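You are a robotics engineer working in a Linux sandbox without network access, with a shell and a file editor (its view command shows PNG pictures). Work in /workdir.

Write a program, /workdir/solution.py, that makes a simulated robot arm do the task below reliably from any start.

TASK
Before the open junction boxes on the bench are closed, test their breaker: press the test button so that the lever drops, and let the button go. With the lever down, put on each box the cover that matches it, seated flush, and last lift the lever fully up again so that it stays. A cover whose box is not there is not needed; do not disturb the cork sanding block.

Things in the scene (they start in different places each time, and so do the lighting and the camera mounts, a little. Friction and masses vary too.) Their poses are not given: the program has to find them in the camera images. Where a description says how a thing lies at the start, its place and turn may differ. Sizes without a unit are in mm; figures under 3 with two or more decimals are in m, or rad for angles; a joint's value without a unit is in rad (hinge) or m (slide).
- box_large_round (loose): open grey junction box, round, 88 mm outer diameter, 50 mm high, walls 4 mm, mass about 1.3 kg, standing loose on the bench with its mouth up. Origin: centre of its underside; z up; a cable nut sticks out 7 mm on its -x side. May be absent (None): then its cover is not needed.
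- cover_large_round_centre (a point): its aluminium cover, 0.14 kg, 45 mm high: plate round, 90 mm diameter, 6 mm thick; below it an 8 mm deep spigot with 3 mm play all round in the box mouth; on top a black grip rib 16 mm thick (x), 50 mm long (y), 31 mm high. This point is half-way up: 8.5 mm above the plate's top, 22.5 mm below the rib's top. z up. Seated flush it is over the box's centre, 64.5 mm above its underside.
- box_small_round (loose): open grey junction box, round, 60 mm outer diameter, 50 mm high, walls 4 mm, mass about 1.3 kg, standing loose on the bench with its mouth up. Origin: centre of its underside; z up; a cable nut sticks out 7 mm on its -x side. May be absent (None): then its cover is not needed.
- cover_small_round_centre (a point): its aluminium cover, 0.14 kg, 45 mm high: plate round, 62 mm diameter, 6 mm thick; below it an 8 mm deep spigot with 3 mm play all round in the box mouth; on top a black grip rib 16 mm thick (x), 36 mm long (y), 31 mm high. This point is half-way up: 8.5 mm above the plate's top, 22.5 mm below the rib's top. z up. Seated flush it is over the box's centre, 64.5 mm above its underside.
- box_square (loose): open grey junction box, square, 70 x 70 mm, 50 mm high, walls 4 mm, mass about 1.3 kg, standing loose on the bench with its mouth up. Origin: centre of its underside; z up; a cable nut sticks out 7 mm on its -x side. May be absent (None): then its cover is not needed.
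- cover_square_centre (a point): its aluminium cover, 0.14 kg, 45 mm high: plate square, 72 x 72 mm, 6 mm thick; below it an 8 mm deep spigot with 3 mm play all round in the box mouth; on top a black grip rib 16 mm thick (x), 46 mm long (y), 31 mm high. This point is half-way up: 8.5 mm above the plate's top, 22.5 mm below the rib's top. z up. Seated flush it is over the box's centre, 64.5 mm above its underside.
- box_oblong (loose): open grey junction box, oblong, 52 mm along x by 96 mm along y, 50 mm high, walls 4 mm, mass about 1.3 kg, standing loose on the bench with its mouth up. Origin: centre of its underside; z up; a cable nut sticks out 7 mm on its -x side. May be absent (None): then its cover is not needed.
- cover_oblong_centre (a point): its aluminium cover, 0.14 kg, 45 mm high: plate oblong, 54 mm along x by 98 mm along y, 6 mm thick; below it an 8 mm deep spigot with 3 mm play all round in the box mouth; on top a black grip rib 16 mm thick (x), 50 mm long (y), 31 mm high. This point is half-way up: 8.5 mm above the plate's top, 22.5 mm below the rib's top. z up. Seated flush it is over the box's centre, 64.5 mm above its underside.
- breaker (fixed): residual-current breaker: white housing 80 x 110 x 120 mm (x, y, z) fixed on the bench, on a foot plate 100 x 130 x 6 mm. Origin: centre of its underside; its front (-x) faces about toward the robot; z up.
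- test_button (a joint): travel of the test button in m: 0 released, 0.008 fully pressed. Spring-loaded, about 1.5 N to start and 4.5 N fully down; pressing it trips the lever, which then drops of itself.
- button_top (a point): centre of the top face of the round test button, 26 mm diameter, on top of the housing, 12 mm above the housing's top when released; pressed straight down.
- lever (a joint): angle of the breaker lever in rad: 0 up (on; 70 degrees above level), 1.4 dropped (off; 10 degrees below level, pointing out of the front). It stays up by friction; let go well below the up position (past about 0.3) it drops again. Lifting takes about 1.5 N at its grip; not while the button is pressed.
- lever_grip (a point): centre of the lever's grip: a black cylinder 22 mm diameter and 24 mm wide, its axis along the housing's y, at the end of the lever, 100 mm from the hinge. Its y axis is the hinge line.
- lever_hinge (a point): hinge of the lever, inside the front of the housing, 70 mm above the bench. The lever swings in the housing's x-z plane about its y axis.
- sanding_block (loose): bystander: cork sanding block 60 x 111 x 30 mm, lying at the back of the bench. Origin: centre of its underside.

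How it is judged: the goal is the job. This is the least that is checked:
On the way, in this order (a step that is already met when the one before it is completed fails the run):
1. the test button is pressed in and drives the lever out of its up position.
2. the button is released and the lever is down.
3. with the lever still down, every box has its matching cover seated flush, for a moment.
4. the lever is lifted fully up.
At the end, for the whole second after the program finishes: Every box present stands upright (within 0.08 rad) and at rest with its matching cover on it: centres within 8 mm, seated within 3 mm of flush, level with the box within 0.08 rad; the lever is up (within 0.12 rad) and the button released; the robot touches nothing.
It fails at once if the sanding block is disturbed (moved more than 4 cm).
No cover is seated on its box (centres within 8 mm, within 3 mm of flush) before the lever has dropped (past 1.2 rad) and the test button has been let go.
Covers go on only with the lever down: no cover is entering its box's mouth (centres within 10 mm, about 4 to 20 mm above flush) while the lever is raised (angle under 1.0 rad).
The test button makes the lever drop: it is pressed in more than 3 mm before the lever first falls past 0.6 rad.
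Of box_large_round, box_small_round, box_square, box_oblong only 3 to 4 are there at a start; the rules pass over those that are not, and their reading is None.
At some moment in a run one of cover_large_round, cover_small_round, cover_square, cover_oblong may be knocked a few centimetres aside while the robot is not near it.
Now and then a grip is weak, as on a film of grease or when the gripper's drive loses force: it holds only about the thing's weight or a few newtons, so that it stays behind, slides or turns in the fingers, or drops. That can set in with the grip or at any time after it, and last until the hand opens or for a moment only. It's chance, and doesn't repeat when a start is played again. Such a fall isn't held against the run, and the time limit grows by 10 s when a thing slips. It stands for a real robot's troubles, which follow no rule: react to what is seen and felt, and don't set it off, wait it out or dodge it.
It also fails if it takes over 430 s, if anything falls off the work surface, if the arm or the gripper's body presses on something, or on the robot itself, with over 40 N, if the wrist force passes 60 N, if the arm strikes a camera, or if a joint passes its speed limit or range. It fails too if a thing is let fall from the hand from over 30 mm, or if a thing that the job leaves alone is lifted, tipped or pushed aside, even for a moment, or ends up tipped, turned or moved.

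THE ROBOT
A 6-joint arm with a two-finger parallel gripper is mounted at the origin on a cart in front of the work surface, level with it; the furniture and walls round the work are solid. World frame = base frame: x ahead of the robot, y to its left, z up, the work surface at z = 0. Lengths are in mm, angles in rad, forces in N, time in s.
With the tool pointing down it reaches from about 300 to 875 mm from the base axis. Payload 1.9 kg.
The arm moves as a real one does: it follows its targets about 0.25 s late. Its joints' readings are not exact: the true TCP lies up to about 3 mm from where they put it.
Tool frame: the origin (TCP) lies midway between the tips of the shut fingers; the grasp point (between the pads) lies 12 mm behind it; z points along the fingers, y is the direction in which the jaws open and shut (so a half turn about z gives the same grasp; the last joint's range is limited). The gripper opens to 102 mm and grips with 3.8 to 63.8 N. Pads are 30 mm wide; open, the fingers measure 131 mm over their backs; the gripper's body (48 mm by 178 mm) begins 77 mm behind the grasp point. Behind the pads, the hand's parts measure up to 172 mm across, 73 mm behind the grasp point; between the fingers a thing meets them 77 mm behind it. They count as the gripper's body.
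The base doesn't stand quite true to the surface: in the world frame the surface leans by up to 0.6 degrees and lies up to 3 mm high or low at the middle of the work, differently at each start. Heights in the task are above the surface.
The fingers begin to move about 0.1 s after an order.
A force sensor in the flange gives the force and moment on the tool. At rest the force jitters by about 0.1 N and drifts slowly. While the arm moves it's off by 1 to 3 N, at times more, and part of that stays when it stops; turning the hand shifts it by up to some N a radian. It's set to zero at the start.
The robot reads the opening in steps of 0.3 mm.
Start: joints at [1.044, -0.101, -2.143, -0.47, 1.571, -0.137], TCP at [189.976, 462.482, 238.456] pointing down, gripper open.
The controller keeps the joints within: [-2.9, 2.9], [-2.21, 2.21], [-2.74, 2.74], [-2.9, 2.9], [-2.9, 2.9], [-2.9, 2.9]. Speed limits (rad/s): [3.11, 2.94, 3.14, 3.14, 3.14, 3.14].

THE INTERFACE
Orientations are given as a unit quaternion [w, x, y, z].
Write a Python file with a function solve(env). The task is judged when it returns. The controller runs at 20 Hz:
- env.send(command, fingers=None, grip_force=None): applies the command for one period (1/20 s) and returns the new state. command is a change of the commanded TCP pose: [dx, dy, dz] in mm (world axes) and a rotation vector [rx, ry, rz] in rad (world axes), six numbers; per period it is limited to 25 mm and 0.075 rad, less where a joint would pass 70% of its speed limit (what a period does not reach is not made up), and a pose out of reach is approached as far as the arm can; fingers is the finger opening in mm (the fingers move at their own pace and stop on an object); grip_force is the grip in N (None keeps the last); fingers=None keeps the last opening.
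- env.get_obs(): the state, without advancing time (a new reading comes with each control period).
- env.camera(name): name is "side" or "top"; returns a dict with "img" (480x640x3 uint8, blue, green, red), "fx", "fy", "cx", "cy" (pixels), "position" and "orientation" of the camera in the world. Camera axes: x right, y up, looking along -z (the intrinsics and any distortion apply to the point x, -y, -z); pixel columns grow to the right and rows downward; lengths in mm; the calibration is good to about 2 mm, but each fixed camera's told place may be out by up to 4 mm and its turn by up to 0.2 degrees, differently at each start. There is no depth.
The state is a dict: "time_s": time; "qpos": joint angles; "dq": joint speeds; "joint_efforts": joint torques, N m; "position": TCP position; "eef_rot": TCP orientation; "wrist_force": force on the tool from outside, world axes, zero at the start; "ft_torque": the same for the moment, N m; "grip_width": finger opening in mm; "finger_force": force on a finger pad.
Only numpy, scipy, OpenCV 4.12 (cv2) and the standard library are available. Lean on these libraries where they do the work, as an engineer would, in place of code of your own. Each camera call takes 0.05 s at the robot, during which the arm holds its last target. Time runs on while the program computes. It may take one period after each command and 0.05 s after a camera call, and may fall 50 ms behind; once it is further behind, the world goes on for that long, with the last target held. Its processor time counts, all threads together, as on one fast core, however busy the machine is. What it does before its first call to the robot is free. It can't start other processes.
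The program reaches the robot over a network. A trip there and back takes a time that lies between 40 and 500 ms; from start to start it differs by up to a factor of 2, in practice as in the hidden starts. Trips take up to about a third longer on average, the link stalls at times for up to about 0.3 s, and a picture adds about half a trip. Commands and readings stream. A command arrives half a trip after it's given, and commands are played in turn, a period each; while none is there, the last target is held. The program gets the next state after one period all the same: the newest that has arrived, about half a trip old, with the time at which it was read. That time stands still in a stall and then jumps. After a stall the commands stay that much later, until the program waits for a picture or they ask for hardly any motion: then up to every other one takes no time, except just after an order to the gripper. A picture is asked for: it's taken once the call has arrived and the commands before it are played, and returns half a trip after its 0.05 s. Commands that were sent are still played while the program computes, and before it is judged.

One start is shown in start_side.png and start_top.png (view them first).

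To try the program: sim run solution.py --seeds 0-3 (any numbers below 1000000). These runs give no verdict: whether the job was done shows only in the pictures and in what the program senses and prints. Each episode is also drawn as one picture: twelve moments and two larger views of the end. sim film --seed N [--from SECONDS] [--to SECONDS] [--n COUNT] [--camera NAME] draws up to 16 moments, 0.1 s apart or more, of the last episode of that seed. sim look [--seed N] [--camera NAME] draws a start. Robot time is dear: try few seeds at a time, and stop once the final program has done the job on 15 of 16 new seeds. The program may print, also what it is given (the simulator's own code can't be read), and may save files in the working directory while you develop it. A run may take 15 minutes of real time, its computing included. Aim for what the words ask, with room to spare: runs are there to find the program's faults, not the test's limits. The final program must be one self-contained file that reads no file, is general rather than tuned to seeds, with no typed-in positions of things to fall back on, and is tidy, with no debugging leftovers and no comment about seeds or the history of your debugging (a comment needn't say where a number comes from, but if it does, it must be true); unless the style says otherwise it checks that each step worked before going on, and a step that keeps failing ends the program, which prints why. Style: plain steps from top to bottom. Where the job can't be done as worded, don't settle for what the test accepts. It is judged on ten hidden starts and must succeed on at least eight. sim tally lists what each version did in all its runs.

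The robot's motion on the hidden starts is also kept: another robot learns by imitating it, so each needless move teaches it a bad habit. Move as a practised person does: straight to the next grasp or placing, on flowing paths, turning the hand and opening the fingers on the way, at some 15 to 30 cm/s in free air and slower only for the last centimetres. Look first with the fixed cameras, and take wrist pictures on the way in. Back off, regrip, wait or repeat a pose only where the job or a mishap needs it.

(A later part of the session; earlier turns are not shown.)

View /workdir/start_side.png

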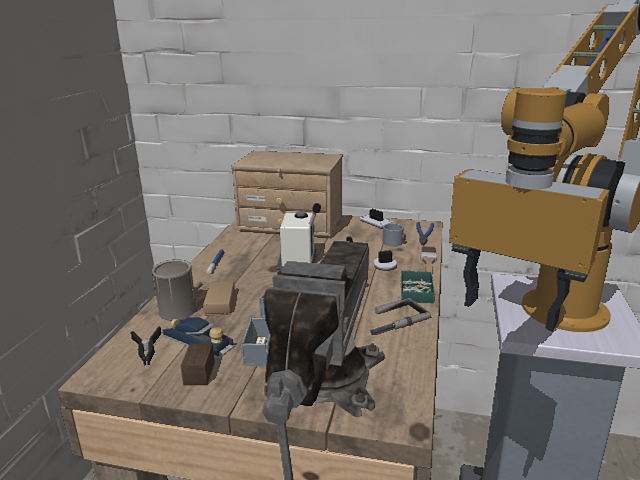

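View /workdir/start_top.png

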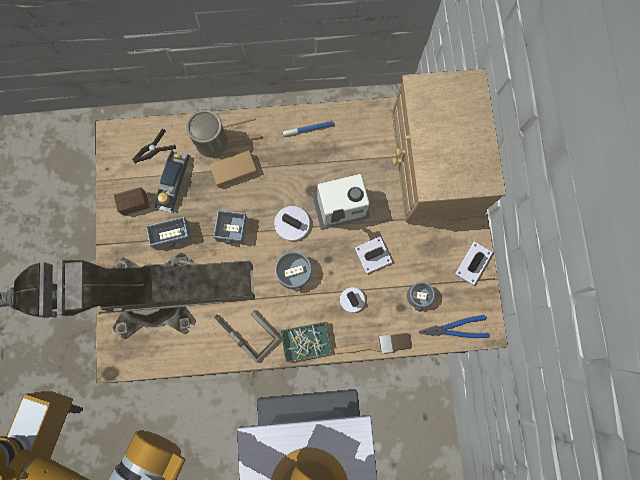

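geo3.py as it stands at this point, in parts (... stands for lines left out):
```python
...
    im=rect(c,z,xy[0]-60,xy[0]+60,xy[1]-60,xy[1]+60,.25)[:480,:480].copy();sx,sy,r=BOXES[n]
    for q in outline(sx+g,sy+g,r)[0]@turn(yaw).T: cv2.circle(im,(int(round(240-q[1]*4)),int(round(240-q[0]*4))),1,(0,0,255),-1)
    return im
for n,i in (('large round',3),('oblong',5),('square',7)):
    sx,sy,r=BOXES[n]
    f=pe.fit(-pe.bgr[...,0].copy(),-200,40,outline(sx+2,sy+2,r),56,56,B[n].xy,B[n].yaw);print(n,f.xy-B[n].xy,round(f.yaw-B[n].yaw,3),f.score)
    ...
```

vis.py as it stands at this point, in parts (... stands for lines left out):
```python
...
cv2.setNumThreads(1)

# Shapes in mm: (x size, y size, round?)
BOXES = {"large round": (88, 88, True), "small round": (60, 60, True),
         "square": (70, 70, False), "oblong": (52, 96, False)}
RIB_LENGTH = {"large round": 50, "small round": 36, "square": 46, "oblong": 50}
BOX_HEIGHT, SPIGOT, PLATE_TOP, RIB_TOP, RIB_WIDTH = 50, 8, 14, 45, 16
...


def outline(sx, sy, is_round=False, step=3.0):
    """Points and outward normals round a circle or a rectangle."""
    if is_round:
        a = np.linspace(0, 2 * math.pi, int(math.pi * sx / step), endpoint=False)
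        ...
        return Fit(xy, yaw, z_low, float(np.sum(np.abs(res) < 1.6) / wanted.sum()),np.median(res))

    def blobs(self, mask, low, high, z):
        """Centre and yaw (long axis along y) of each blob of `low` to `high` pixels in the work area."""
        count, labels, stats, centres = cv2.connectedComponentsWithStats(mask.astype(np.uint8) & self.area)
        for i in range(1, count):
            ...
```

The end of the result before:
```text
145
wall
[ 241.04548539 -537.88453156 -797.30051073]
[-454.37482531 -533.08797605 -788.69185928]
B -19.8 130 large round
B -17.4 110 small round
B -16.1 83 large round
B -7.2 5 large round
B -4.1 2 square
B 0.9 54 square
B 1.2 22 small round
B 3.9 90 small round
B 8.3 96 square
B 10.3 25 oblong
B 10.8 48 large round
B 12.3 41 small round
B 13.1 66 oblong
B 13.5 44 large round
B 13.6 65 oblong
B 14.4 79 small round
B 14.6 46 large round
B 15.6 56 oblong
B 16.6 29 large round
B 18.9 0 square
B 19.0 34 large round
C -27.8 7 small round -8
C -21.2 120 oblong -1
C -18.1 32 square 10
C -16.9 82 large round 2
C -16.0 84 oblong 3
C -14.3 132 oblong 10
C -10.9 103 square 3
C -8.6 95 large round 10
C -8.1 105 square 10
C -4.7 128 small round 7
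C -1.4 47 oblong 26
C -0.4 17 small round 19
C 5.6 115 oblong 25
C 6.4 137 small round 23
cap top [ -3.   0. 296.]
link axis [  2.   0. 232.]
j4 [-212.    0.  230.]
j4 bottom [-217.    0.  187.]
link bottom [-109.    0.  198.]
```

```bash
cd /workdir; cat > solution.py <<'E'
"""Test the breaker, close the junction boxes and switch the breaker on again.

Things are found by fitting their outlines in the top camera's picture. That camera and the arm
disagree by more than a spigot's play, so the pale top of the gripper is located in the picture
taken before each grasp and each placing, and the difference is taken off.

Lengths are in mm, angles in rad. A hand pose is (x, y, z, yaw, tilt about the jaws' axis).
"""
import itertools
import math
from dataclasses import dataclass

import cv2
import numpy as np
from scipy.ndimage import gaussian_filter1d
from scipy.spatial import ConvexHull
from scipy.spatial.transform import Rotation

cv2.setNumThreads(1)

# Boxes as (size x, size y, round); a cover's plate is 2 mm larger. Cover heights count from its underside.
BOXES = {"large round": (88, 88, True), "small round": (60, 60, True),
         "square": (70, 70, False), "oblong": (52, 96, False)}
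RIB_LENGTH = {"large round": 50, "small round": 36, "square": 46, "oblong": 50}
BOX_HEIGHT, SPIGOT, PLATE_TOP, RIB_TOP, RIB_WIDTH = 50, 8, 14, 45, 16
SEATED = BOX_HEIGHT - SPIGOT

# The breaker's parts in its own frame.
BUTTON, HINGE, FOOT_AHEAD = (-7.5, -27.5, 132), (-20, 27, 70), 5.5
LEVER_LENGTH, LEVER_UP, LEVER_DOWN = 100, math.radians(70), 1.4

# The built-in furniture that the arm keeps clear of, as (x from, x to, y from, y to, height).
VISE_SLIDE = (438, 519, 86, 310, 166)
FURNITURE = [VISE_SLIDE, (438, 519, 300, 340, 205), (438, 519, 340, 385, 240), (426, 535, 385, 600, 272),
             (606, 930, -540, -293, 209), (720, 790, -295, -270, 200)]
WALL_Y = -533
WORK_AREA = ((290, -505), (800, 480))

# The hand: heights above the fingertips, and the pale plate on top of its body.
GRASP_POINT, BODY_BOTTOM, BODY_TOP, WRIST_CENTRE, MARKER = 12, 85, 183, 232, (44, 168)
WRIST_LINK, WRIST_SIDEWAYS, SHOULDER_HEIGHT = 211, 68, 278

PERIOD = 0.05
SPEED, ACCELERATION, MM_PER_RAD = 280, 600, 230
CARRY_GRIP, LIGHT_GRIP = 12, 5  # N; the light grip lets a cover slide rather than be forced
GRIP_HEIGHT = 35  # of the grasp point over a cover's underside
JAW_ROOM = 18  # opening beyond a thing's width
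TRIES = 4


class Failure(Exception):
    """A step keeps failing."""


# ---------------------------------------------------------------- geometry

def turn(yaw):
    c, s = math.cos(yaw), math.sin(yaw)
    return np.array([[c, -s], [s, c]])


def wrap(angle, period=2 * math.pi):
    return (angle + period / 2) % period - period / 2


def matrix(quat):
    return Rotation.from_quat(np.roll(quat, -1)).as_matrix()


def attitude(poses):
    poses = np.asarray(poses)
    return Rotation.from_euler("ZXY", np.stack([poses[..., 3], np.full(poses.shape[:-1], math.pi), poses[..., 4]], -1))


def raised(pose, dz):
    return pose + (0, 0, dz, 0, 0)


def outline(sx, sy, is_round=False, step=3.0, inset=3.0):
    """Points and outward normals round a circle or a rectangle."""
    if is_round:
        a = np.linspace(0, 2 * math.pi, int(math.pi * sx / step), endpoint=False)
        normals = np.c_[np.cos(a), np.sin(a)]
        return normals * sx / 2, normals
    points, normals = [], []
    for (nx, ny), depth, length in (((1, 0), sx, sy), ((-1, 0), sx, sy), ((0, 1), sy, sx), ((0, -1), sy, sx)):
        for t in np.linspace(inset - length / 2, length / 2 - inset, int(length / step) + 1):
            points.append((nx * depth / 2 - ny * t, ny * depth / 2 + nx * t))
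            normals.append((nx, ny))
    return np.array(points), np.array(normals, float)


def plate_size(name):
    sx, sy, is_round = BOXES[name]
    return sx + 2, sy + 2, is_round


def ring(size, xy, yaw, z, step=8.0):
    """Points in space round a shape lying level at height z."""
    points = outline(*size, step=step, inset=0)[0] @ turn(yaw).T + xy
    return np.c_[points, np.full(len(points), z)]


@dataclass
class Block:
    """An upright obstacle that reaches from the bench up to `top`."""
    xy: np.ndarray
    yaw: float
    size: tuple
    top: float

    def gap(self, points):
        """Horizontal distance of points from it, negative inside."""
        q = np.abs((points[..., :2] - self.xy) @ turn(self.yaw))
        if self.size[2]:
            return np.hypot(q[..., 0], q[..., 1]) - self.size[0] / 2
        dx, dy = q[..., 0] - self.size[0] / 2, q[..., 1] - self.size[1] / 2
        return np.hypot(np.maximum(dx, 0), np.maximum(dy, 0)) + np.minimum(np.maximum(dx, dy), 0)


def hand_points(opening):
    """Points on the fingers and the gripper's body, in the tool frame."""
    fingers = [ring((30, opening + 29, False), 0, 0, -h, step=10) for h in (0, 25, 50)]
    body = [ring((48, 178, False), 0, 0, -h) for h in (BODY_BOTTOM, 135, BODY_TOP)]
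    return np.vstack(fingers + body)


def robot_spheres(poses, hand):
    """Centres (pose, sphere, xyz) and radii that stand for the hand, the wrist and the forearm."""
    poses = np.atleast_2d(poses)
    axes = attitude(poses).as_matrix()
    points = poses[:, None, :3] + hand @ axes.transpose(0, 2, 1)
    tool, up = axes[:, :, 2], np.array([0, 0, 1.0])
    wrist = poses[:, :3] - WRIST_CENTRE * tool
    heading = np.arctan2(wrist[:, 1], wrist[:, 0]) - np.arcsin(WRIST_SIDEWAYS / np.hypot(wrist[:, 0], wrist[:, 1]))
    out = np.c_[np.cos(heading), np.sin(heading), np.zeros(len(poses))]
    right = np.cross(out, up)
    pitch = np.arctan2(np.sum(tool * out, axis=1), -tool[:, 2])[:, None]
    link = out * np.cos(pitch) + up * np.sin(pitch)
    joint = wrist - WRIST_LINK * link
    spheres = [(wrist + h * tool, 35) for h in (25, 0, -25, -50)]
    spheres += [(wrist - d * link, 35) for d in range(30, 190, 25)]
    spheres += [(joint + d * right, 46) for d in (0, 35, 70, 100)]
    spheres += [(joint + WRIST_SIDEWAYS * right + d * (up - out), 45) for d in (35, 70, 105, 140)]
    centres, radii = zip(*spheres)
    return np.concatenate([points, np.stack(centres, axis=1)], axis=1), np.r_[np.zeros(len(hand)), radii]


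def clearance(poses, hand, blocks):
    """The least distance between the robot and the wall or any block, for each pose."""
    points, radii = robot_spheres(poses, hand)
    least = points[..., 1] - WALL_Y
    for block in blocks:
        side, above = block.gap(points), points[..., 2] - block.top
        least = np.minimum(least, np.hypot(np.maximum(side, 0), np.maximum(above, 0))
                           + np.minimum(np.maximum(side, above), 0))
    return (least - radii).min(axis=1)


def reachable(poses):
    """Whether the last joint stays in range and the elbow is neither folded nor stretched."""
    poses = np.atleast_2d(poses)
    wrist = poses[:, :3] - WRIST_CENTRE * attitude(poses).as_matrix()[:, :, 2]
    radius, heading = np.hypot(wrist[:, 0], wrist[:, 1]), np.arctan2(wrist[:, 1], wrist[:, 0])
    span = np.hypot(radius - WRIST_LINK, wrist[:, 2] - SHOULDER_HEIGHT)
    return (np.abs(heading - WRIST_SIDEWAYS / radius - poses[:, 3]) < 2.65) & (span > 165) & (span < 660)


def in_sight(eye, targets, centres, radii):
    """Which targets the camera at `eye` sees past the spheres, for each pose of the spheres."""
    rays = targets - eye
    length = np.linalg.norm(rays, axis=-1, keepdims=True)
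    to_centres = centres - eye
    along = (rays / length) @ to_centres.transpose(0, 2, 1)
    off_squared = np.sum(to_centres ** 2, axis=-1)[:, None] - along ** 2
    return ~((off_squared < np.maximum(radii + 4, 15) ** 2) & (along < length)).any(axis=-1)


def marker_in_sight(eye, poses):
    """Whether enough of the gripper's pale top shows past the wrist to fix both x and y."""
    poses = np.atleast_2d(poses)
    edge, normals = outline(*MARKER, step=7)
    hand = np.c_[edge, np.full(len(edge), -BODY_TOP)]
    centres, radii = robot_spheres(poses, hand)
    seen = in_sight(eye, centres[:, :len(hand)], centres[:, len(hand):], radii[len(hand):] - 3)
    return (seen @ np.abs(normals)).min(axis=1) >= 4


# ---------------------------------------------------------------- pictures

@dataclass
class Fit:
    """A thing as the top camera sees it; z is its underside's height over the bench."""
    xy: np.ndarray
    yaw: float
    z: float
    score: float  # the share of its outline that lies on edges in the picture

    def point(self, local):
        return np.append(self.xy + turn(self.yaw) @ local[:2], self.z + local[2])


class Picture:
    def __init__(self, shot):
        self.eye, self.axes = np.array(shot["position"]), matrix(shot["orientation"])
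        self.focal, self.centre = np.array([shot["fx"], -shot["fy"]]), np.array([shot["cx"], shot["cy"]])
        self.blue, self.green, self.red = cv2.split(shot["img"].astype(np.float32))
        self.grey = (self.blue + self.green + self.red) / 3
        # Wood is warm and the parts are not, in light and in shadow alike.
        self.warmth = (self.red - self.blue) / (self.red + self.blue + 10)
        (x0, y0), (x1, y1) = WORK_AREA
        corners = self.project([(x0, y0, 0), (x0, y1, 0), (x1, y1, 0), (x1, y0, 0)])
        self.area = cv2.fillConvexPoly(np.zeros(self.grey.shape, np.uint8), corners.astype(np.int32), 1)
        self.wood = float(np.median(self.warmth[self.area > 0]))
        self.light = float(np.median(self.grey[self.area > 0]))

    def project(self, points):
        p = (np.asarray(points, float) - self.eye) @ self.axes
        return self.centre + self.focal * p[..., :2] / -p[..., 2:]

    def on_plane(self, pixel, z):
        ray = self.axes @ np.append((pixel - self.centre) / self.focal, -1)
        return (self.eye + ray * (z - self.eye[2]) / ray[2])[:2]

    def sample(self, image, points):
        pixels = self.project(points).astype(np.float32).reshape(len(points), -1, 2)
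        return cv2.remap(image, pixels, None, cv2.INTER_LINEAR).reshape(points.shape[:-1])

    def blobs(self, mask, low, high, z):
        """Centre and yaw (long axis along y) of each blob of `low` to `high` pixels in the work area."""
        count, labels, stats, centres = cv2.connectedComponentsWithStats(mask.astype(np.uint8) & self.area)
        for i in range(1, count):
            x, y, w, h, size = stats[i]
            if low <= size <= high:
                m = cv2.moments((labels[y:y + h, x:x + w] == i).astype(np.uint8))
                a = 0.5 * math.atan2(2 * m["mu11"], m["mu20"] - m["mu02"])
                xy = self.on_plane(centres[i], z)
                along = self.on_plane(centres[i] + (math.cos(a), math.sin(a)), z) - xy
                yield xy, wrap(math.atan2(along[1], along[0]) + math.pi / 2, math.pi)

    def fit(self, image, contrast, shape, heights, xy, yaw, reach=(12, 8, 5, 4, 4), use=None, may_turn=True):
        """Move an upright prism until its silhouette lies where `image` rises outward by `contrast`.

        `use` picks the points of the silhouette that count. Returns xy, yaw and the share on edges.
        """
        xy = np.array(xy, float)
        for r in reach:
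            arms, normals = shape[0] @ turn(yaw).T, shape[1] @ turn(yaw).T
            facing = np.sum((self.eye[:2] - xy - arms) * normals, axis=1) > 0
            points = np.c_[xy + arms, np.where(facing, *heights)]
            t = np.arange(-r, r + 1)
            v = self.sample(image, points[:, None] + t[:, None] * np.c_[normals, np.zeros(len(arms))][:, None])
            low, high = v[:, :r + 1].min(axis=1, keepdims=True), v[:, r:].max(axis=1, keepdims=True)
            v = v - (low + high) / 2
            rises = (v[:, :-1] < 0) & (v[:, 1:] >= 0) & (high - low > contrast)
            crossing = np.where(rises, t[:-1] + v[:, :-1] / np.minimum(v[:, :-1] - v[:, 1:], -1e-6), np.inf)
            offset = crossing[np.arange(len(v)), np.abs(crossing).argmin(axis=1)]
            wanted = use(points, xy, yaw) if use else np.ones(len(v), bool)
            found = wanted & np.isfinite(offset)
            if found.sum() < 8:
                return xy, yaw, 0.0
            swing = may_turn * (arms[:, 0] * normals[:, 1] - arms[:, 1] * normals[:, 0]) / 30
            jacobian, offset, step = np.c_[normals, swing][found], offset[found], np.zeros(3)
            for _ in range(3):
                weighted = jacobian.T / (1 + ((offset - jacobian @ step) / (r / 3)) ** 2)
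                step = np.linalg.solve(weighted @ jacobian + 0.05 * np.eye(3), weighted @ offset)
            xy, yaw = xy + step[:2], yaw + step[2] / 30
        return xy, yaw, float(np.sum(np.abs(offset - jacobian @ step) < 1.6) / wanted.sum())


def best_of_each(candidates, least):
    """The best fit for each name among (name, fit) pairs, with no two on one spot."""
    chosen = {}
    for name, fit in sorted(candidates, key=lambda c: -c[1].score):
        if fit.score > least and name not in chosen and all(math.dist(fit.xy, c.xy) > 45 for c in chosen.values()):
            chosen[name] = fit
    return chosen


def fit_box(pic, name, xy, yaw):
    xy, yaw, score = pic.fit(pic.warmth, 0.08, outline(*BOXES[name]), (0, BOX_HEIGHT), xy, yaw)
    inside = ring((BOXES[name][0] - 12, BOXES[name][1] - 12, BOXES[name][2]), xy, yaw, BOX_HEIGHT / 2)
    red, green, blue = (pic.sample(channel, inside) for channel in (pic.red, pic.green, pic.blue))
    is_grey = np.abs(blue - red) + np.abs(2 * green - red - blue) < 0.45 * green
    return Fit(xy, yaw, 0, score * (is_grey.mean() > 0.7))


def find_boxes(pic):
    """The brass screws of the terminal strips show where to try the boxes' outlines."""
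    ground = cv2.medianBlur(pic.warmth, 5)
    screws = ((pic.warmth > ground + 0.1) & (ground < pic.wood - 0.1)).astype(np.uint8)
    strips = pic.blobs(cv2.dilate(screws, np.ones((5, 5), np.uint8)), 45, 260, 12)
    return best_of_each([(name, fit_box(pic, name, xy, yaw)) for xy, yaw in strips for name in BOXES], 0.6)


def find_ribs(pic, z):
    """Black things on a much brighter ground."""
    ground = cv2.morphologyEx(pic.grey, cv2.MORPH_CLOSE, np.ones((15, 15), np.uint8))
    return list(pic.blobs((pic.grey < 0.42 * ground) & (ground > 0.5 * pic.light), 45, 330, z + 30))


def fit_rib(pic, name, cover, use=None):
    shape = outline(RIB_WIDTH, RIB_LENGTH[name], step=2)
    xy, yaw, score = pic.fit(np.log(pic.grey + 40), 0.35, shape, (cover.z + PLATE_TOP, cover.z + RIB_TOP),
                             cover.xy, cover.yaw, (8, 6, 4, 4), use)
    return Fit(xy, yaw, cover.z, score)


def fit_cover(pic, name, xy, yaw, z, use=None):
    """A plate stands out from the wood by its colour, and from anything else by its brightness."""
    image, contrast = (pic.warmth, 0.06) if z == 0 else (-pic.blue, 25)
    xy, yaw, score = pic.fit(image, contrast, outline(*plate_size(name)), (z + SPIGOT, z + PLATE_TOP), xy, yaw, use=use)
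    cover = Fit(xy, yaw, z, score)
    if BOXES[name][2] and score > 0.5:
        cover.yaw = fit_rib(pic, name, cover, use).yaw
    return cover


def find_covers(pic):
    return best_of_each([(name, fit_cover(pic, name, xy, yaw, 0)) for xy, yaw in find_ribs(pic, 0) for name in BOXES], 0.7)


def find_breaker(pic):
    """Fit the joint silhouette of the housing and its foot plate to each thick patch that is not wood."""
    housing, foot = outline(80, 110), outline(100, 130)
    shape = np.vstack([housing[0], foot[0] + (FOOT_AHEAD, 0)]), np.vstack([housing[1], foot[1]])
    is_foot = np.arange(len(shape[0])) >= len(housing[0])
    tops = np.where(is_foot, 6, 120)

    def on_silhouette(points, xy, yaw):
        pixels, clear = pic.project(points), np.ones(len(points), bool)
        for part in (is_foot, ~is_foot):
            solid = np.vstack([np.c_[points[part, :2], h * tops[part]] for h in (0, 1)])
            hull = cv2.convexHull(pic.project(solid).astype(np.float32))
            clear[~part] = [cv2.pointPolygonTest(hull, tuple(p), True) < -0.5 for p in pixels[~part]]
        return clear

    solid = cv2.morphologyEx((pic.warmth < pic.wood - 0.08).astype(np.uint8) & pic.area,
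                             cv2.MORPH_CLOSE, np.ones((3, 3), np.uint8))
    fits = [pic.fit(pic.warmth, 0.06, shape, (0, tops), xy, 0.0, (20, 14, 10, 6, 4, 4), on_silhouette)
            for xy, _ in pic.blobs(cv2.distanceTransform(solid, cv2.DIST_L2, 5) > 17, 1, 2000, 70)]
    return best_of_each([("breaker", Fit(xy, yaw, 0, score)) for xy, yaw, score in fits], 0.6).get("breaker")


def lever_point(angle, aside=(0, 0)):
    """The lever's grip in the breaker's frame; `aside` is (x, z) from there with the lever down, and turns with it."""
    x, z = turn(angle - LEVER_DOWN) @ aside
    elevation = LEVER_UP - angle
    return np.add(HINGE, (x - LEVER_LENGTH * math.cos(elevation), 0, z + LEVER_LENGTH * math.sin(elevation)))


def blackness(pic):
    """How much darker than its surroundings a spot the size of the lever's grip is, from 0 to 1."""
    ground = cv2.morphologyEx(pic.grey, cv2.MORPH_CLOSE, np.ones((15, 15), np.uint8))
    return 1 - cv2.GaussianBlur(pic.grey, (0, 0), 2) / (cv2.blur(ground, (7, 7)) + 1)


# ---------------------------------------------------------------- what is known of the scene

class Scene:
    def __init__(self, top, side):
        self.eye = top.eye
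        self.breaker, self.boxes, self.covers = find_breaker(top), find_boxes(top), find_covers(top)
        if self.breaker is None or len(self.boxes) < 3 or not set(self.boxes) <= set(self.covers):
            raise Failure(f"not everything is to be seen: boxes {list(self.boxes)}, covers {list(self.covers)}")
        self.lever_is_down = False
        self.unchecked = {}  # covers put on but not yet seen there, with the height of first touch over flush
        self.closed = set()
        self.offset = np.zeros(2)  # the camera's xy less the arm's
        self.correction = {name: np.zeros(2) for name in self.boxes}  # to that offset, learnt from a miss
        self.plane, self.plane_variance = np.zeros(3), np.diag([2.5, 0.005, 0.005]) ** 2
        # The raised lever shows how far off the side camera is.
        u, v = side.project(self.breaker.point(lever_point(0))).round().astype(int)
        spot = cv2.minMaxLoc(blackness(side)[v - 6:v + 7, u - 6:u + 7])[3]
        self.side_shift = np.add(spot, (u - 6, v - 6)) - side.project(self.breaker.point(lever_point(0)))

    @staticmethod
    def plane_terms(xy):
        return np.array([1, xy[0] - 560, xy[1] + 50])

    def learn_height(self, terms, measured):
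        """Kalman update of the bench's height and lean from a touch."""
        gain = self.plane_variance @ terms / (terms @ self.plane_variance @ terms + 1.0)
        self.plane = self.plane + gain * (measured - terms @ self.plane)
        self.plane_variance = self.plane_variance - np.outer(gain, terms @ self.plane_variance)

    def to_arm(self, point):
        """Where the arm finds a point that was seen with the bench taken to be at z = 0."""
        height = self.plane_terms(point) @ self.plane
        return point + (self.eye - point) * height / (self.eye[2] - point[2]) - np.append(self.offset, 0)

    def block(self, thing, size, top, at=(0, 0)):
        x, y, z = self.to_arm(thing.point((*at, top)))
        return Block(np.array([x, y]), thing.yaw, size, z)

    def lever_blocks(self, down):
        x, y, z = lever_point(LEVER_DOWN if down else 0)
        return [self.block(self.breaker, (22, 24, False), z + 11, (x, y)),
                self.block(self.breaker, (HINGE[0] - x, 12, False), max(z, HINGE[2]) + 5, ((x + HINGE[0]) / 2, y))]

    def blocks(self, without_cover=None, without_box=None, lever=True):
        blocks = [Block(np.array([x0 + x1, y0 + y1]) / 2, 0, (x1 - x0, y1 - y0, False), top)
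                  for x0, x1, y0, y1, top in FURNITURE]
        blocks += [self.block(self.breaker, (80, 110, False), 120),
                   self.block(self.breaker, (100, 130, False), 6, (FOOT_AHEAD, 0)),
                   self.block(self.breaker, (34, 34, True), BUTTON[2], BUTTON[:2])]
        blocks += [self.block(box, BOXES[name], BOX_HEIGHT) for name, box in self.boxes.items() if name != without_box]
        for name, cover in self.covers.items():
            if name != without_cover:
                blocks += [self.block(cover, plate_size(name), PLATE_TOP),
                           self.block(cover, (RIB_WIDTH, RIB_LENGTH[name], False), RIB_TOP)]
        return blocks + (self.lever_blocks(self.lever_is_down) if lever else [])

    def cover_ring(self, name):
        cover = self.covers[name]
        return ring(plate_size(name), cover.xy, cover.yaw, cover.z + PLATE_TOP)

    def lever_ring(self):
        x, y, z = self.breaker.point(lever_point(LEVER_DOWN))
        return ring((30, 30, True), (x, y), 0, z)


# ---------------------------------------------------------------- moving

class Arm:
    def __init__(self, env):
        self.env, self.state = env, env.get_obs()
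        axes = matrix(self.state["eef_rot"])
        self.pose = np.array([*self.state["position"], math.atan2(axes[1, 0], axes[0, 0]), 0.0])  # as commanded
        self.home = self.pose
        self.opening, self.force = self.state["grip_width"], CARRY_GRIP
        self.load = np.empty((0, 3))  # points of a held thing in the tool frame

    def hand(self):
        return np.vstack([hand_points(self.opening), self.load])

    def step(self, pose):
        rotation = (attitude(pose) * attitude(self.pose).inv()).as_rotvec()
        self.state = self.env.send(np.r_[pose[:3] - self.pose[:3], rotation], fingers=self.opening, grip_force=self.force)
        self.pose = np.array(pose, float)

    def wait(self, seconds):
        for _ in range(round(seconds / PERIOD)):
            self.step(self.pose)

    def follow(self, waypoints, speed=SPEED, rounding=12, watch=None):
        """Go through the waypoints in one smooth move. Brakes and returns False if `watch` turns true."""
        scale = np.array([1, 1, 1, MM_PER_RAD, MM_PER_RAD])
        path = np.vstack([self.pose, waypoints]) * scale
        s = np.r_[0, np.cumsum(np.linalg.norm(np.diff(path, axis=0), axis=1))]
        if s[-1] < 0.05:
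            return True
        even = np.linspace(0, s[-1], max(8, int(s[-1] / 2)))
        path = np.column_stack([np.interp(even, s, column) for column in path.T])
        sigma = min(rounding / even[1], len(even) / 8)
        pad = int(4 * sigma) + 1
        path = gaussian_filter1d(np.pad(path, ((pad, pad), (0, 0)), "reflect", reflect_type="odd"), sigma, axis=0)[pad:-pad]
        ds = np.linalg.norm(np.diff(path, axis=0), axis=1)
        s = np.r_[0, np.cumsum(ds)]
        bend = np.linalg.norm(np.gradient(np.gradient(path, s, axis=0), s, axis=0), axis=1)
        limit = np.minimum(speed ** 2, 1.5 * ACCELERATION / (bend + 1e-9))
        limit[[0, -1]] = 0
        v = np.sqrt((limit + 2 * ACCELERATION * np.abs(s[:, None] - s)).min(axis=1))
        times = np.r_[0, np.cumsum(2 * ds / (v[1:] + v[:-1]))]
        progress = gaussian_filter1d(np.interp(np.arange(-2, times[-1] / PERIOD + 3) * PERIOD, times, s), 1, mode="nearest", radius=2)
        clock, rate, alarmed = 0.0, 1.0, False
        while rate > 0 and clock < len(progress) - 1:
            clock += rate
            here = np.interp(clock, np.arange(len(progress)), progress)
            self.step(np.array([np.interp(here, s, column) for column in path.T]) / scale)
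            alarmed = alarmed or bool(watch and watch())
            rate -= 0.125 * alarmed
        return not alarmed

    def feel_down(self, z_min, lead, touched):
        """Sink until `touched`, never commanding more than `lead` below the last free reading.

        Returns the height read at the touch, or None if there was none down to z_min.
        """
        stuck = 0
        while not touched():
            z = self.state["position"][2]
            target = min(self.pose[2], max(z - lead, z_min, self.pose[2] - lead / 10))
            stuck = stuck + 1 if self.pose[2] - target < 0.02 else 0
            if z < z_min + 0.3 or stuck > 40:
                return None
            self.step(raised(self.pose, target - self.pose[2]))
        return self.state["position"][2]

    def picture(self, camera="top"):
        self.wait(0.35)
        shot = self.env.camera(camera)
        self.state = self.env.get_obs()
        return Picture(shot)


def travel_height(poses, hand, blocks):
    """The lowest z at which the hand passes over everything, for each pose."""
    points, radii = robot_spheres(poses * (1, 1, 0, 1, 1), hand)
    tops = np.full(points.shape[:2], 50.0)
    for block in blocks:
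        tops = np.where(block.gap(points) < radii + 12, np.maximum(tops, block.top), tops)
    return (tops + 20 + radii - points[..., 2]).max(axis=1)


def route(start, goal, hand, blocks, rise=0, drop=0):
    """Waypoints of the lowest arch from start to goal that leaves and arrives vertically for `rise` and `drop`."""
    distance = math.dist(start[:2], goal[:2])
    if distance < 6 and np.abs(goal - start)[3:].max() < 0.05:
        return np.array([[*goal[:2], max(goal[2], min(start[2] - 2, goal[2] + drop)), *goal[3:]], goal])
    s = np.linspace(0, 1, 12 + int(distance / 12))
    poses = start + s[:, None] * (goal - start)
    points, radii = robot_spheres(poses, hand)
    poses[1:-1, 1] += np.maximum(0, WALL_Y + 10 - (points[1:-1, :, 1] - radii).min(axis=1))
    z = travel_height(poses, hand, blocks)
    z[0], z[-1] = max(z[0], start[2] + rise), max(z[-1], goal[2] + drop)
    z[1:-1] = np.maximum(z[1:-1], np.maximum(z[:-2], z[2:]) - 25)
    crest = np.sort(ConvexHull(np.c_[np.r_[s, 0, 1], np.r_[z, -1e3, -1e3]]).vertices)[:-2]
    poses[:, 2] = np.interp(s, s[crest], z[crest]) + min(0.06 * distance, 15) * 4 * s * (1 - s)
    return np.vstack([poses, goal])


def go_and_look(arm, scene, goal, needs, rise=0, drop=0, hopes=()):
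    """Head for goal, stop at the last place on the way that shows what is needed, and take a picture.

    `needs` and `hopes` are (points, share that must show); only the needs are worth a real detour.
    """
    hand, blocks = arm.hand(), scene.blocks()
    path = route(arm.pose, goal, hand, blocks, rise, drop)[:-1]
    on_path = path[np.linalg.norm(path[:, :2] - goal[:2], axis=1) < 320]
    aside = np.array([goal + (r * math.cos(a), r * math.sin(a), drop, 0, 0)
                      for r in (40, 80, 130, 190, 260) for a in np.arange(12) * math.pi / 6])
    aside = aside[np.hypot(aside[:, 0], aside[:, 1]) > 300]
    aside[:, 2] = np.maximum(aside[:, 2], travel_height(aside, hand, blocks))
    aside = aside[reachable(aside) & (clearance(aside, hand, []) > 15)]
    stops = np.vstack([on_path, aside])
    left = np.linalg.norm(stops[:, :3] - goal[:3], axis=1)
    detour = np.linalg.norm(aside[:, :2] - arm.pose[:2], axis=1) + left[len(on_path):] - math.dist(arm.pose[:2], goal[:2])
    cost = 0.4 * left + np.r_[np.zeros(len(on_path)), detour + 20] + 300 * ~marker_in_sight(scene.eye, stops)
    spheres = robot_spheres(stops, hand)
    for weight, wishes in ((1000, needs), (25, hopes)):
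        for points, share in wishes:
            lack = share - in_sight(scene.eye, points, *spheres).mean(axis=1)
            cost += weight * (lack > 0) * (1 + lack)
    best = int(cost.argmin())
    if best < len(on_path):
        arm.follow(path[:len(path) - len(on_path) + best + 1])
    else:
        arm.follow(route(arm.pose, stops[best], hand, blocks, rise))
    return look(arm, scene)


# ---------------------------------------------------------------- looking

def unhidden(arm, scene):
    """A filter for the points that the arm does not hide from the top camera."""
    spheres = robot_spheres(arm.pose + (*scene.offset, 0, 0, 0), arm.hand())
    return lambda points, *_: in_sight(scene.eye, points, *spheres)[0]


def look(arm, scene):
    """Take a picture; read the camera's offset from the gripper's top and check the covers put on."""
    pic = arm.picture()
    axes = matrix(arm.state["eef_rot"])
    centre = arm.state["position"] - BODY_TOP * axes[:, 2]
    edge, normals = outline(*MARKER, step=2)
    arms, normals = edge @ axes[:, :2].T, normals @ axes[:2, :2].T
    wrist = robot_spheres(arm.pose + (*scene.offset, 0, 0, 0), np.empty((0, 3)))
    seen = in_sight(scene.eye, centre + arms + (*scene.offset, 0), wrist[0], wrist[1] - 3)[0]
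    if marker_in_sight(scene.eye, arm.pose)[0]:
        heights = centre[2] + arms[seen, 2]
        xy, _, score = pic.fit(pic.warmth, 0.15, (arms[seen, :2], normals[seen]), (heights, heights),
                               centre[:2] + scene.offset, 0.0, (14, 10, 6, 4, 4), may_turn=False)
        print("  marker", (xy - centre[:2]).round(1), round(score, 2), seen.sum(), arm.pose.round(2))  #DBG
        if score > 0.6:
            scene.offset = xy - centre[:2]
    for name in list(scene.unchecked):
        check_seat(pic, arm, scene, name)
    return pic


def check_seat(pic, arm, scene, name):
    """If the box shows, count it as closed or leave its cover to be picked up again."""
    visible = unhidden(arm, scene)
    if visible(scene.cover_ring(name)).mean() < 0.7:
        return
    box, (early, terms, height) = scene.boxes[name], scene.unchecked.pop(name)
    cover = fit_cover(pic, name, box.xy, scene.covers[name].yaw, SEATED, visible)
    miss = cover.xy - box.xy
    lean = math.dist(fit_rib(pic, name, cover, visible).xy, cover.xy)
    if BOXES[name][2]:
        off = math.hypot(*miss)
    else:
        off = (np.abs(miss @ turn(box.yaw)) + abs(wrap(cover.yaw - box.yaw, math.pi / 2)) * max(BOXES[name]) / 2).max()
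    print("  seat", name, miss.round(1), "off %.1f lean %.1f early %.1f score %.2f" % (off, lean, early, cover.score))  #DBG
    if cover.score > 0.55 and off < (3.6 if early < 5 and lean < 1.5 else 1.8):
        scene.closed.add(name)
        if abs(early) < 5:
            scene.learn_height(terms, height)
        return
    print(f"the {name} cover is not seated")
    if cover.score > 0.55:
        scene.covers[name] = cover
        if math.hypot(*miss) < 7:
            scene.correction[name] += miss


def still_there(pic, arm, scene, name):
    cover = scene.covers[name]
    again = fit_cover(pic, name, cover.xy, cover.yaw, cover.z, unhidden(arm, scene))
    print("  there", name, (again.xy - cover.xy).round(1), round(again.score, 2))  #DBG
    return again.score > (0.75 if cover.z == 0 else 0.55) and math.dist(again.xy, cover.xy) < 2.5


def search_cover(pic, scene, name):
    """Look for a cover on the bench, and on top of whatever it may have fallen on."""
    supports = [(0, None), (VISE_SLIDE[4], scene.blocks()[0]), (120, scene.block(scene.breaker, (80, 110, False), 120))]
    supports += [(SEATED + 4, scene.block(box, BOXES[n], BOX_HEIGHT)) for n, box in scene.boxes.items()]
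    ribs, fits = {z: find_ribs(pic, z) for z in {z for z, _ in supports}}, []
    for z, support in supports:
        fits += [fit_cover(pic, name, xy, yaw, z) for xy, yaw in ribs[z] if support is None or support.gap(xy) < 5]
    found = best_of_each([(name, fit) for fit in fits], 0.72)
    scene.covers.update(found)
    return bool(found)


def find_cover_again(pic, arm, scene, name):
    """Search the picture for a cover that has moved; step aside, then right away, if the arm hides it."""
    for retreat in ("none", "aside", "home"):
        if retreat == "aside":
            area = ring((150, 150, True), scene.covers[name].xy, 0, 0, step=15)
            pic = go_and_look(arm, scene, arm.pose, [(area, 1.0)])
        if retreat == "home":
            arm.follow(route(arm.pose, arm.home, arm.hand(), scene.blocks()))
            pic = look(arm, scene)
        if search_cover(pic, scene, name) and unhidden(arm, scene)(scene.cover_ring(name)).mean() > 0.85:
            return
    raise Failure(f"the {name} cover is nowhere to be seen lying upright")


def lever_seen_down(pic, scene):
    """Whether the lever's black grip lies where it does with the lever down."""
    x, y, z = scene.breaker.point(lever_point(LEVER_DOWN))
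    grey = np.median(pic.sample(pic.grey, ring((12, 12, True), (x, y), 0, z, step=3)))
    print("  lever down", round(grey / pic.light, 2), pic.sample(pic.warmth, ring((12, 12, True), (x, y), 0, z, step=3)).mean().round(2))  #DBG
    return grey < 0.5 * pic.light


def lever_angle_from_side(arm, scene):
    """The lever's angle if it is anywhere near up, else that of the dropped lever."""
    pic = arm.picture("side")
    pic.centre = pic.centre + scene.side_shift
    angles = np.arange(-0.06, 0.5, 0.02)
    black = pic.sample(blackness(pic), np.array([scene.breaker.point(lever_point(a)) for a in angles]))
    print("  lever side", angles[black.argmax()].round(2), black.max().round(2), black[-1].round(2))  #DBG
    return float(angles[black.argmax()]) if black.max() > 0.45 else LEVER_DOWN


# ---------------------------------------------------------------- choosing grasps

@dataclass
class Grasp:
    """How the hand holds a cover's rib, and its yaw at the cover and at the box."""
    width: float
    twist: float  # the hand's yaw less the cover's
    tilt: float
    yaw: float
    yaw_at_box: float = 0.0
    room: float = 0.0


def holding_pose(underside, yaw, tilt):
    """The pose that has the grasp point in the rib of a cover with that centre of its underside."""
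    pose = np.array([*underside, yaw, tilt], float)
    pose[:3] += GRASP_POINT * attitude(pose).as_matrix()[:, 2] + (0, 0, GRIP_HEIGHT)
    return pose


def cover_underside(scene, name):
    point = scene.to_arm(scene.covers[name].point((0, 0, PLATE_TOP))) - (0, 0, PLATE_TOP)
    return point - (*scene.correction[name], 0) if scene.covers[name].z > 0 else point


def seat_underside(scene, name):
    return scene.to_arm(scene.boxes[name].point((0, 0, BOX_HEIGHT))) - (*scene.correction[name], SPIGOT)


def choose_grasp(scene, name, yaw_now, blocks):
    """The grasp with room round the hand at the cover and at the box, and the least turning."""
    cover, box = scene.covers[name], scene.boxes[name]
    source, target = cover_underside(scene, name), seat_underside(scene, name)
    fits_every = {"oblong": math.pi, "square": math.pi / 2}.get(name, math.pi / 8)
    best, least = None, np.inf
    for tilt in (0, -0.15, 0.15, -0.3, 0.3):
        for twist, width, dislike in ((math.pi / 2, RIB_WIDTH, 0), (0, RIB_LENGTH[name], 1.5)):
            dislike += 10 * abs(tilt)
            if dislike > least:
                continue
            hand = hand_points(width + JAW_ROOM)
            start = cover.yaw if BOXES[name][2] else box.yaw
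            sides = []
            for point, first, every in ((source, cover.yaw, math.pi), (target, start, fits_every)):
                yaws = wrap(first + twist, every) + every * np.arange(-round(4 / every) - 1, round(4 / every) + 2)
                poses = np.array([holding_pose(point, yaw, tilt) for yaw in yaws])
                poses = poses[reachable(poses)]
                room = clearance(poses, hand, blocks) if len(poses) else np.empty(0)
                sides.append((poses, room, 0.03 * np.maximum(0, 20 - room) ** 2))
            (picks, room, pick_cost), (places, _, place_cost) = sides
            if len(picks) and len(places):
                place_cost += 4 * ~marker_in_sight(scene.eye, raised(places, 26))
                cost = ((dislike + pick_cost + 0.5 * np.abs(picks[:, 3] - yaw_now))[:, None]
                        + place_cost + 0.5 * np.abs(places[:, 3] - picks[:, 3:4]))
                i, j = np.unravel_index(cost.argmin(), cost.shape)
                if cost[i, j] < least:
                    least = cost[i, j]
                    best = Grasp(width, picks[i, 3] - cover.yaw, tilt, picks[i, 3], places[j, 3], room[i])
    if best is None:
        raise Failure(f"the {name} cover is out of reach")
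    return best


def shifts(limit, directions=np.arange(16) * math.pi / 8):
    """Horizontal shifts, the shortest first."""
    return [d * np.array([math.cos(a), math.sin(a), 0]) for d in range(8, limit, 6) for a in directions]


def gap_to(blocks, points):
    return min(block.gap(points).min() for block in blocks)


def free_bench(pic, points, own):
    """Whether there is bare wood under the points, but for those near the block `own`."""
    points = points[own.gap(points) > 25] * (1, 1, 0)
    return len(points) == 0 or (pic.sample(pic.warmth, points) > pic.wood - 0.07).mean() > 0.9


def best_order(scene):
    """The order of the open boxes that makes the shortest way from the button to the lever."""
    def length(order):
        stops = [thing[name].xy for name in order for thing in (scene.covers, scene.boxes)]
        stops = [scene.breaker.point(BUTTON)[:2], *stops, scene.breaker.point(lever_point(LEVER_DOWN))[:2]]
        return np.linalg.norm(np.diff(stops, axis=0), axis=1).sum()
    return min(itertools.permutations(scene.boxes), key=length)


# ---------------------------------------------------------------- the steps

def reach_cover(arm, scene, name, blocks, needs=()):
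    """Go to a cover, making sure on the way that it has not been knocked aside. Returns grasp and picture."""
    grasp = choose_grasp(scene, name, arm.pose[3], blocks())
    arm.opening = grasp.width + JAW_ROOM
    goal = holding_pose(cover_underside(scene, name), grasp.yaw, grasp.tilt)
    before = scene.covers[name]
    pic = go_and_look(arm, scene, goal, [(scene.cover_ring(name), 0.3), *needs], rise=25, drop=40,
                      hopes=[(scene.cover_ring(other), 0.75) for other in scene.unchecked])
    if not still_there(pic, arm, scene, name):
        print(f"the {name} cover is not where it was")
        find_cover_again(pic, arm, scene, name)
    if scene.covers[name] is not before:
        grasp = choose_grasp(scene, name, arm.pose[3], blocks())
        arm.opening = grasp.width + JAW_ROOM
    print("  grasp", name, grasp)  #DBG
    if grasp.room < 1:
        raise Failure(f"there is no room for the hand at the {name} cover")
    return grasp, pic


def grip_cover(arm, scene, name, grasp):
    underside = cover_underside(scene, name)
    goal = holding_pose(underside, grasp.yaw, grasp.tilt)
    arm.follow(route(arm.pose, goal, arm.hand(), scene.blocks(), drop=35), speed=200)
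    arm.wait(0.25)
    arm.opening, arm.force = 0, CARRY_GRIP
    arm.wait(0.4)
    plate = ring(plate_size(name), underside[:2], scene.covers[name].yaw, underside[2])
    arm.load = (plate - goal[:3]) @ attitude(goal).as_matrix()
    return plate


def let_go(arm, width):
    arm.opening, arm.load = width + JAW_ROOM, np.empty((0, 3))
    arm.wait(0.35)


def lower_until_touch(arm, z):
    """Lower a lightly held cover to about z, and on until it bears. Returns the height of the first touch."""
    arm.force = LIGHT_GRIP
    force, torque = arm.state["wrist_force"], arm.state["ft_torque"]
    readings = []

    def note():
        readings.append((arm.state["position"][2], np.linalg.norm((arm.state["ft_torque"] - torque)[:2])))

    def bears():
        note()
        return arm.state["position"][2] < z + 14 and arm.state["wrist_force"][2] - force[2] > 2.5

    arm.follow([raised(arm.pose, z + 2 - arm.pose[2])], speed=35, watch=note)
    end = arm.feel_down(z - 6, 3, bears)
    print("  trace", [(round(h - z, 1), round(float(t), 2)) for h, t in np.array(readings[::2]).tolist() if h < z + 14])  #DBG
    free = [height for height, moment in readings if moment < 0.05]
    return None if end is None else max(end, min(free, default=end) - 0.5)


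def put_cover_on(arm, scene, name, grasp):
    """Take the cover to its box and let it go there, unless it is lost on the way."""
    source, box = scene.covers[name], scene.boxes[name]
    source_terms = scene.plane_terms(source.xy)
    source_height = source_terms @ scene.plane
    plate = grip_cover(arm, scene, name, grasp)
    blocks, lever = scene.blocks(without_cover=name), scene.lever_blocks(True)

    def dropped():
        return arm.state["grip_width"] < grasp.width - 6

    def seat():
        return holding_pose(seat_underside(scene, name), grasp.yaw_at_box, grasp.tilt)

    way_out = [arm.pose]
    if source.z == 0 and gap_to(lever, plate) < 5:  # slide it out from under the lever
        others = scene.blocks(without_cover=name, lever=False)
        shift = max(shifts(80), key=lambda d: min(gap_to(lever, plate + d) - 6, gap_to(others, plate + d) + 4, 6,
                                                  clearance(arm.pose + (*d, 0, 0), hand_points(grasp.width), blocks)[0]))
        way_out = [raised(arm.pose, 8), raised(arm.pose + (*shift, 0, 0), 10)]
    path = route(way_out[-1], raised(seat(), SPIGOT + 18), arm.hand(), blocks, rise=20, drop=12)
    if arm.follow(np.vstack([way_out, path]), watch=dropped):
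        look(arm, scene)
    if dropped():
        print(f"the {name} cover slipped from the fingers")
        let_go(arm, grasp.width)
        find_cover_again(look(arm, scene), arm, scene, name)
        return
    flush = seat()
    arm.follow([raised(flush, SPIGOT + 12)], speed=60)
    touch = lower_until_touch(arm, flush[2])
    let_go(arm, grasp.width)
    early = 99 if touch is None else touch - flush[2]
    terms = scene.plane_terms(box.xy) - source_terms
    scene.unchecked[name] = early, terms, early + scene.plane_terms(box.xy) @ scene.plane - source_height
    scene.covers[name] = Fit(box.xy, grasp.yaw_at_box - grasp.twist, SEATED, 0)


def push_box_aside(arm, scene, name, pic):
    """Slide a box out of the lever's way with the shut fingers."""
    box, size = scene.boxes[name], BOXES[name]
    own, lever = scene.block(box, size, BOX_HEIGHT), scene.lever_blocks(True)
    others, blocks = scene.blocks(without_box=name, lever=False), scene.blocks(without_box=name)
    rim, hand = ring(size, own.xy, box.yaw, 0), hand_points(0)
    directions = box.yaw + (np.arange(-5, 6) * math.pi / 8 if size[2] else np.arange(4) * math.pi / 2)
    for shift in shifts(120, np.r_[directions, box.yaw + math.pi]):
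        if gap_to(lever, rim + shift) < 24 or gap_to(others, rim + shift) < 5 or not free_bench(pic, rim + shift, own):
            continue
        ahead = shift / np.linalg.norm(shift)
        behind = ((rim - (*own.xy, 0)) @ -ahead).max() + 15
        heading = math.atan2(ahead[1], ahead[0])
        for yaw in sorted(wrap(heading + np.arange(2) * math.pi / 2, math.pi), key=abs):
            touch = np.array([*(own.xy - behind * ahead[:2]), 18, yaw, 0])
            start, end = touch - (*(16 * ahead), 0, 0), touch + (*shift, 0, 0)
            if clearance(np.linspace(start, end, 5), hand, blocks).min() > 12:
                print(f"the {name} box stands in the lever's way: pushing it {np.linalg.norm(shift):.0f} mm aside")
                arm.opening = 0
                arm.follow(route(arm.pose, start, arm.hand(), scene.blocks(), rise=25, drop=50))
                arm.follow([end], speed=50)
                box.xy = box.xy + shift[:2]
                arm.follow([end - (*(6 * ahead), 0, 0)], speed=50)
                pic = go_and_look(arm, scene, arm.pose, [(ring(size, box.xy, box.yaw, z), 1.0) for z in (0, BOX_HEIGHT)])
                scene.boxes[name] = find_boxes(pic).get(name)
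                if scene.boxes[name] is None:
                    raise Failure(f"the {name} box is not to be seen after the push")
                return
    raise Failure(f"there is no room to push the {name} box out of the lever's way")


def move_cover_aside(arm, scene, name):
    """Set a cover down a little way off, where the dropped lever leaves room to grip it."""
    print(f"the {name} cover lies in the lever's way: moving it aside")
    grasp, pic = reach_cover(arm, scene, name, lambda: scene.blocks(without_cover=name))
    cover = scene.covers[name]
    plate = grip_cover(arm, scene, name, grasp)
    blocks = scene.blocks(without_cover=name) + scene.lever_blocks(True)
    hand = hand_points(grasp.width + JAW_ROOM)
    shift = next((d for d in shifts(130) if gap_to(blocks, plate + d) > 8 and gap_to(blocks[:-2], plate + d / 2) > 2
                  and clearance(arm.pose + (*d, 0, 0), hand, blocks)[0] > 10), None)
    if shift is None:
        raise Failure(f"there is no room to move the {name} cover out of the lever's way")
    goal = arm.pose + (*shift, 0, 0)
    arm.follow([raised(arm.pose, 10), raised(goal, 10), raised(goal, 1)], speed=120, rounding=5)
    arm.wait(0.2)
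    let_go(arm, grasp.width)
    cover.xy = cover.xy + shift[:2]
    find_cover_again(go_and_look(arm, scene, arm.pose, [(scene.cover_ring(name), 1.0)]), arm, scene, name)


def clear_lever_way(arm, scene, pic):
    """Move what the dropped lever would keep from being gripped or closed."""
    for name in list(scene.boxes):
        for attempt in itertools.count():
            box, lever = scene.boxes[name], scene.lever_blocks(True)
            rim = ring(BOXES[name], scene.to_arm(box.point((0, 0, 0)))[:2], box.yaw, 0, step=3)
            rib = ring((RIB_WIDTH, RIB_LENGTH[name], False), cover_underside(scene, name)[:2], scene.covers[name].yaw, 0)
            box_in_way, rib_gap = gap_to(lever, rim) < 9, gap_to(lever, rib)
            cover_in_way = rib_gap < 3 or rib_gap < 45 and choose_grasp(
                scene, name, arm.pose[3], scene.blocks(without_cover=name, lever=False) + lever).room < 5
            if not (box_in_way or cover_in_way):
                break
            if attempt == TRIES:
                raise Failure(f"the {name} box or its cover stays in the lever's way")
            if box_in_way:
                push_box_aside(arm, scene, name, pic)
            else:
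                move_cover_aside(arm, scene, name)


def press_button(arm, scene, next_yaw, depth=6.5):
    """Press the test button with the shut fingers, short of its hard stop, feeling for its top."""
    top = scene.to_arm(scene.breaker.point(BUTTON))
    poses = np.array([[*top, yaw, 0] for yaw in np.linspace(-1.6, 1.6, 17)])
    arm.opening, arm.force = 0, CARRY_GRIP
    room = clearance(raised(poses, -8), arm.hand(), scene.blocks()[:len(FURNITURE)] + scene.lever_blocks(False))
    goal = poses[np.argmin(np.maximum(0, 22 - room) + np.abs(poses[:, 3] - next_yaw) + 0.9 * np.abs(poses[:, 3] - arm.pose[3]))]
    arm.follow(route(arm.pose, raised(goal, 12), arm.hand(), scene.blocks(), rise=0, drop=15))
    touches = []

    def touched():
        if arm.state["position"][2] < top[2] + 10 and arm.state["finger_force"] > 0.3:
            touches.append(arm.state["position"][2])
        return bool(touches)

    arm.follow([raised(goal, 2)], speed=25, watch=touched)
    if arm.feel_down(top[2] - 14, depth - 0.5, touched) is None:
        raise Failure("the fingers did not meet the test button")
    print("  button", touches[0] - top[2])  #DBG
    scene.learn_height(scene.plane_terms(top), touches[0] - BUTTON[2])
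    arm.follow([raised(arm.pose, touches[0] - depth - arm.pose[2])], speed=20)
    arm.wait(0.4)
    arm.follow([raised(arm.pose, 14)], speed=100)
    scene.lever_is_down = True


def lever_poses(scene, angle, tip):
    """The hand's poses from the lever at `angle` up to its stop, the fingertips starting `tip` over the grip's axis."""
    pivot = (0, max(0, (tip + 11) / 2))  # the middle of the part that the pads cover
    points = [scene.to_arm(scene.breaker.point(lever_point(a, pivot))) for a in np.linspace(angle, -0.03, 20)]
    return np.array([[x, y, z + tip - pivot[1], scene.breaker.yaw, 0] for x, y, z in points])


def lift_lever(arm, scene, angle):
    """Pinch the ends of the lever's grip, as deep as there is room, and lead it up its arc."""
    hand, blocks = hand_points(24 + 12), scene.blocks(lever=False)
    tip = next((t for t in (-11, -4, 1) if clearance(lever_poses(scene, angle, t)[0], hand, blocks)[0] > 3), 5.5)
    print("  lever tip", tip)  #DBG
    arc = lever_poses(scene, angle, tip)
    arm.opening, arm.force = 24 + 12, 10
    arm.follow(route(arm.pose, arc[0], arm.hand(), scene.blocks(), drop=30), speed=200)
    arm.wait(0.25)
    arm.opening = 0
    arm.wait(0.35)
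    arm.follow(arc[1:], speed=110, rounding=3)
    arm.wait(0.35)
    let_go(arm, 24)
    scene.lever_is_down = False
    arm.follow([raised(arm.pose, 70)])


def do_job(env):
    arm = Arm(env)

    # 1. Find everything, and make room for the lever where it would drop on something.
    top = Picture(env.camera("top"))
    scene = Scene(top, Picture(env.camera("side")))
    clear_lever_way(arm, scene, top)
    order = best_order(scene)

    def blocks_round(name):
        return lambda: scene.blocks(without_cover=name)

    # 2. Press the test button; see on the way to the first cover that the lever has dropped.
    for _ in range(TRIES):
        press_button(arm, scene, choose_grasp(scene, order[0], arm.pose[3], blocks_round(order[0])()).yaw)
        grasp, pic = reach_cover(arm, scene, order[0], blocks_round(order[0]), [(scene.lever_ring(), 1.0)])
        if lever_seen_down(pic, scene):
            break
        scene.lever_is_down = False
    else:
        raise Failure("the test button does not make the lever drop")

    # 3. Put the covers on. Each is checked in a later picture, the last on the way to the lever.
    tries = dict.fromkeys(order, 0)
    while len(scene.closed) < len(order):
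        name = next((n for n in order if n not in scene.closed and n not in scene.unchecked), None)
        if name is None:
            if sum(tries.values()) > 100:
                raise Failure("the covers cannot be seen on their boxes")
            go_and_look(arm, scene, lever_poses(scene, LEVER_DOWN, 0)[0],
                        [(scene.cover_ring(n), 0.8) for n in scene.unchecked], rise=25, drop=35)
            continue
        if tries[name] == TRIES:
            raise Failure(f"the {name} cover is still not seated after {TRIES} tries")
        if any(tries.values()):
            grasp, _ = reach_cover(arm, scene, name, blocks_round(name))
        tries[name] += 1
        put_cover_on(arm, scene, name, grasp)

    # 4. Lift the lever, let go, and see that it stays up.
    angle = LEVER_DOWN
    for _ in range(TRIES):
        lift_lever(arm, scene, angle)
        angle = lever_angle_from_side(arm, scene)
        if angle < 0.07:
            print("done: the breaker is tested, all boxes are closed and the lever is up")
            return
        print("the lever did not stay up")
        scene.lever_is_down = angle == LEVER_DOWN
    raise Failure("the lever does not stay up")


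def solve(env):
    try:
        do_job(env)
    except Failure as failure:
        print("stopped:", failure)
E
cat > tv.py <<'E'
import pickle,time,sys
from solution import *
L=pickle.load(open('looks.pkl','rb'));lean=[];T=[]
for i,c in enumerate(L):
    t=time.process_time();p=Picture(c);b=find_boxes(p);cv=find_covers(p);k=find_breaker(p);T.append(time.process_time()-t)
    for n,f in cv.items():
        r=fit_rib(p,n,f);lean.append([*((r.xy-f.xy)@turn(f.yaw)),wrap(r.yaw-f.yaw),r.score])
    if len(cv)<4 or len(b)<3 or k is None or min(f.score for f in [*b.values(),*cv.values(),k])<.8:
        print(i,'B',' '.join('%s%.2f'%(n[:2],f.score) for n,f in sorted(b.items())),'| C',' '.join('%s%.2f'%(n[:2],f.score) for n,f in sorted(cv.items())),k and k.score)
    print(len(b),end='')
print();lean=np.array(lean);print(np.mean(T),lean.mean(0),lean.std(0),np.percentile(np.hypot(lean[:,0],lean[:,1]),[50,90,99,100]),abs(lean[:,2]).max())
E
python3 tv.py
```

```text
3343436 B la0.93 ob0.92 sm0.90 sq0.69 | C la1.00 ob1.00 sm1.00 sq1.00 0.9869281045751634
444343413 B la0.95 ob0.62 sm0.90 sq0.88 | C la1.00 ob1.00 sm1.00 sq1.00 0.9503105590062112
44343333343433444334434334444343 B la0.89 ob0.66 sm0.92 sq0.93 | C la1.00 ob1.00 sm1.00 sq1.00 0.9852941176470589
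443444444444433433462 B la0.70 ob0.97 sq0.93 | C la1.00 ob1.00 sm1.00 sq1.00 0.9263803680981595
343466 B la0.97 ob0.94 sm0.92 sq0.71 | C la1.00 ob1.00 sm1.00 sq1.00 0.9875776397515528
4344434433434444443486 B la0.95 ob0.93 sm0.90 sq0.69 | C la1.00 ob0.99 sm1.00 sq1.00 0.9935483870967742
4443344434497 B la0.96 ob0.94 sm0.95 sq0.66 | C la1.00 ob1.00 sm1.00 sq1.00 1.0
4444101 B la0.79 ob0.93 sq0.95 | C la1.00 ob1.00 sm1.00 sq1.00 1.0
34443333333112 B la0.92 ob0.65 sm0.97 sq0.94 | C la1.00 ob1.00 sm1.00 sq1.00 0.9938650306748467
4333116 B la0.90 ob0.88 sm0.90 sq0.77 | C la1.00 ob1.00 sm1.00 sq1.00 0.9875776397515528
43118 B la0.87 ob0.93 sm0.79 sq0.93 | C la1.00 ob1.00 sm1.00 sq1.00 1.0
444333124 B la0.92 ob0.98 sm0.63 sq0.94 | C la1.00 ob1.00 sm1.00 sq1.00 0.9938650306748467
4125 B ob0.94 sm0.90 sq0.69 | C la1.00 ob1.00 sm1.00 sq1.00 0.9875776397515528
34434443133 B ob0.93 sm1.00 | C la0.99 ob1.00 sm1.00 sq1.00 1.0
2134 B la0.95 ob0.77 sm0.90 sq1.00 | C la1.00 ob0.99 sm1.00 sq1.00 0.9937888198757764
4135 B ob0.94 sm0.90 | C la1.00 ob1.00 sm1.00 sq1.00 1.0
2444139 B la0.93 ob0.93 sm0.89 sq0.74 | C la1.00 ob1.00 sm1.00 sq1.00 1.0
443444
0.24955304750344862 [-4.55379775e-02 -4.43932851e-02 -2.97418808e-04  8.61244589e-01] [0.39967286 0.32903278 0.01033694 0.13951447] [0.33272341 0.66686321 1.36423935 5.65154228] 0.09733070503742436
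```

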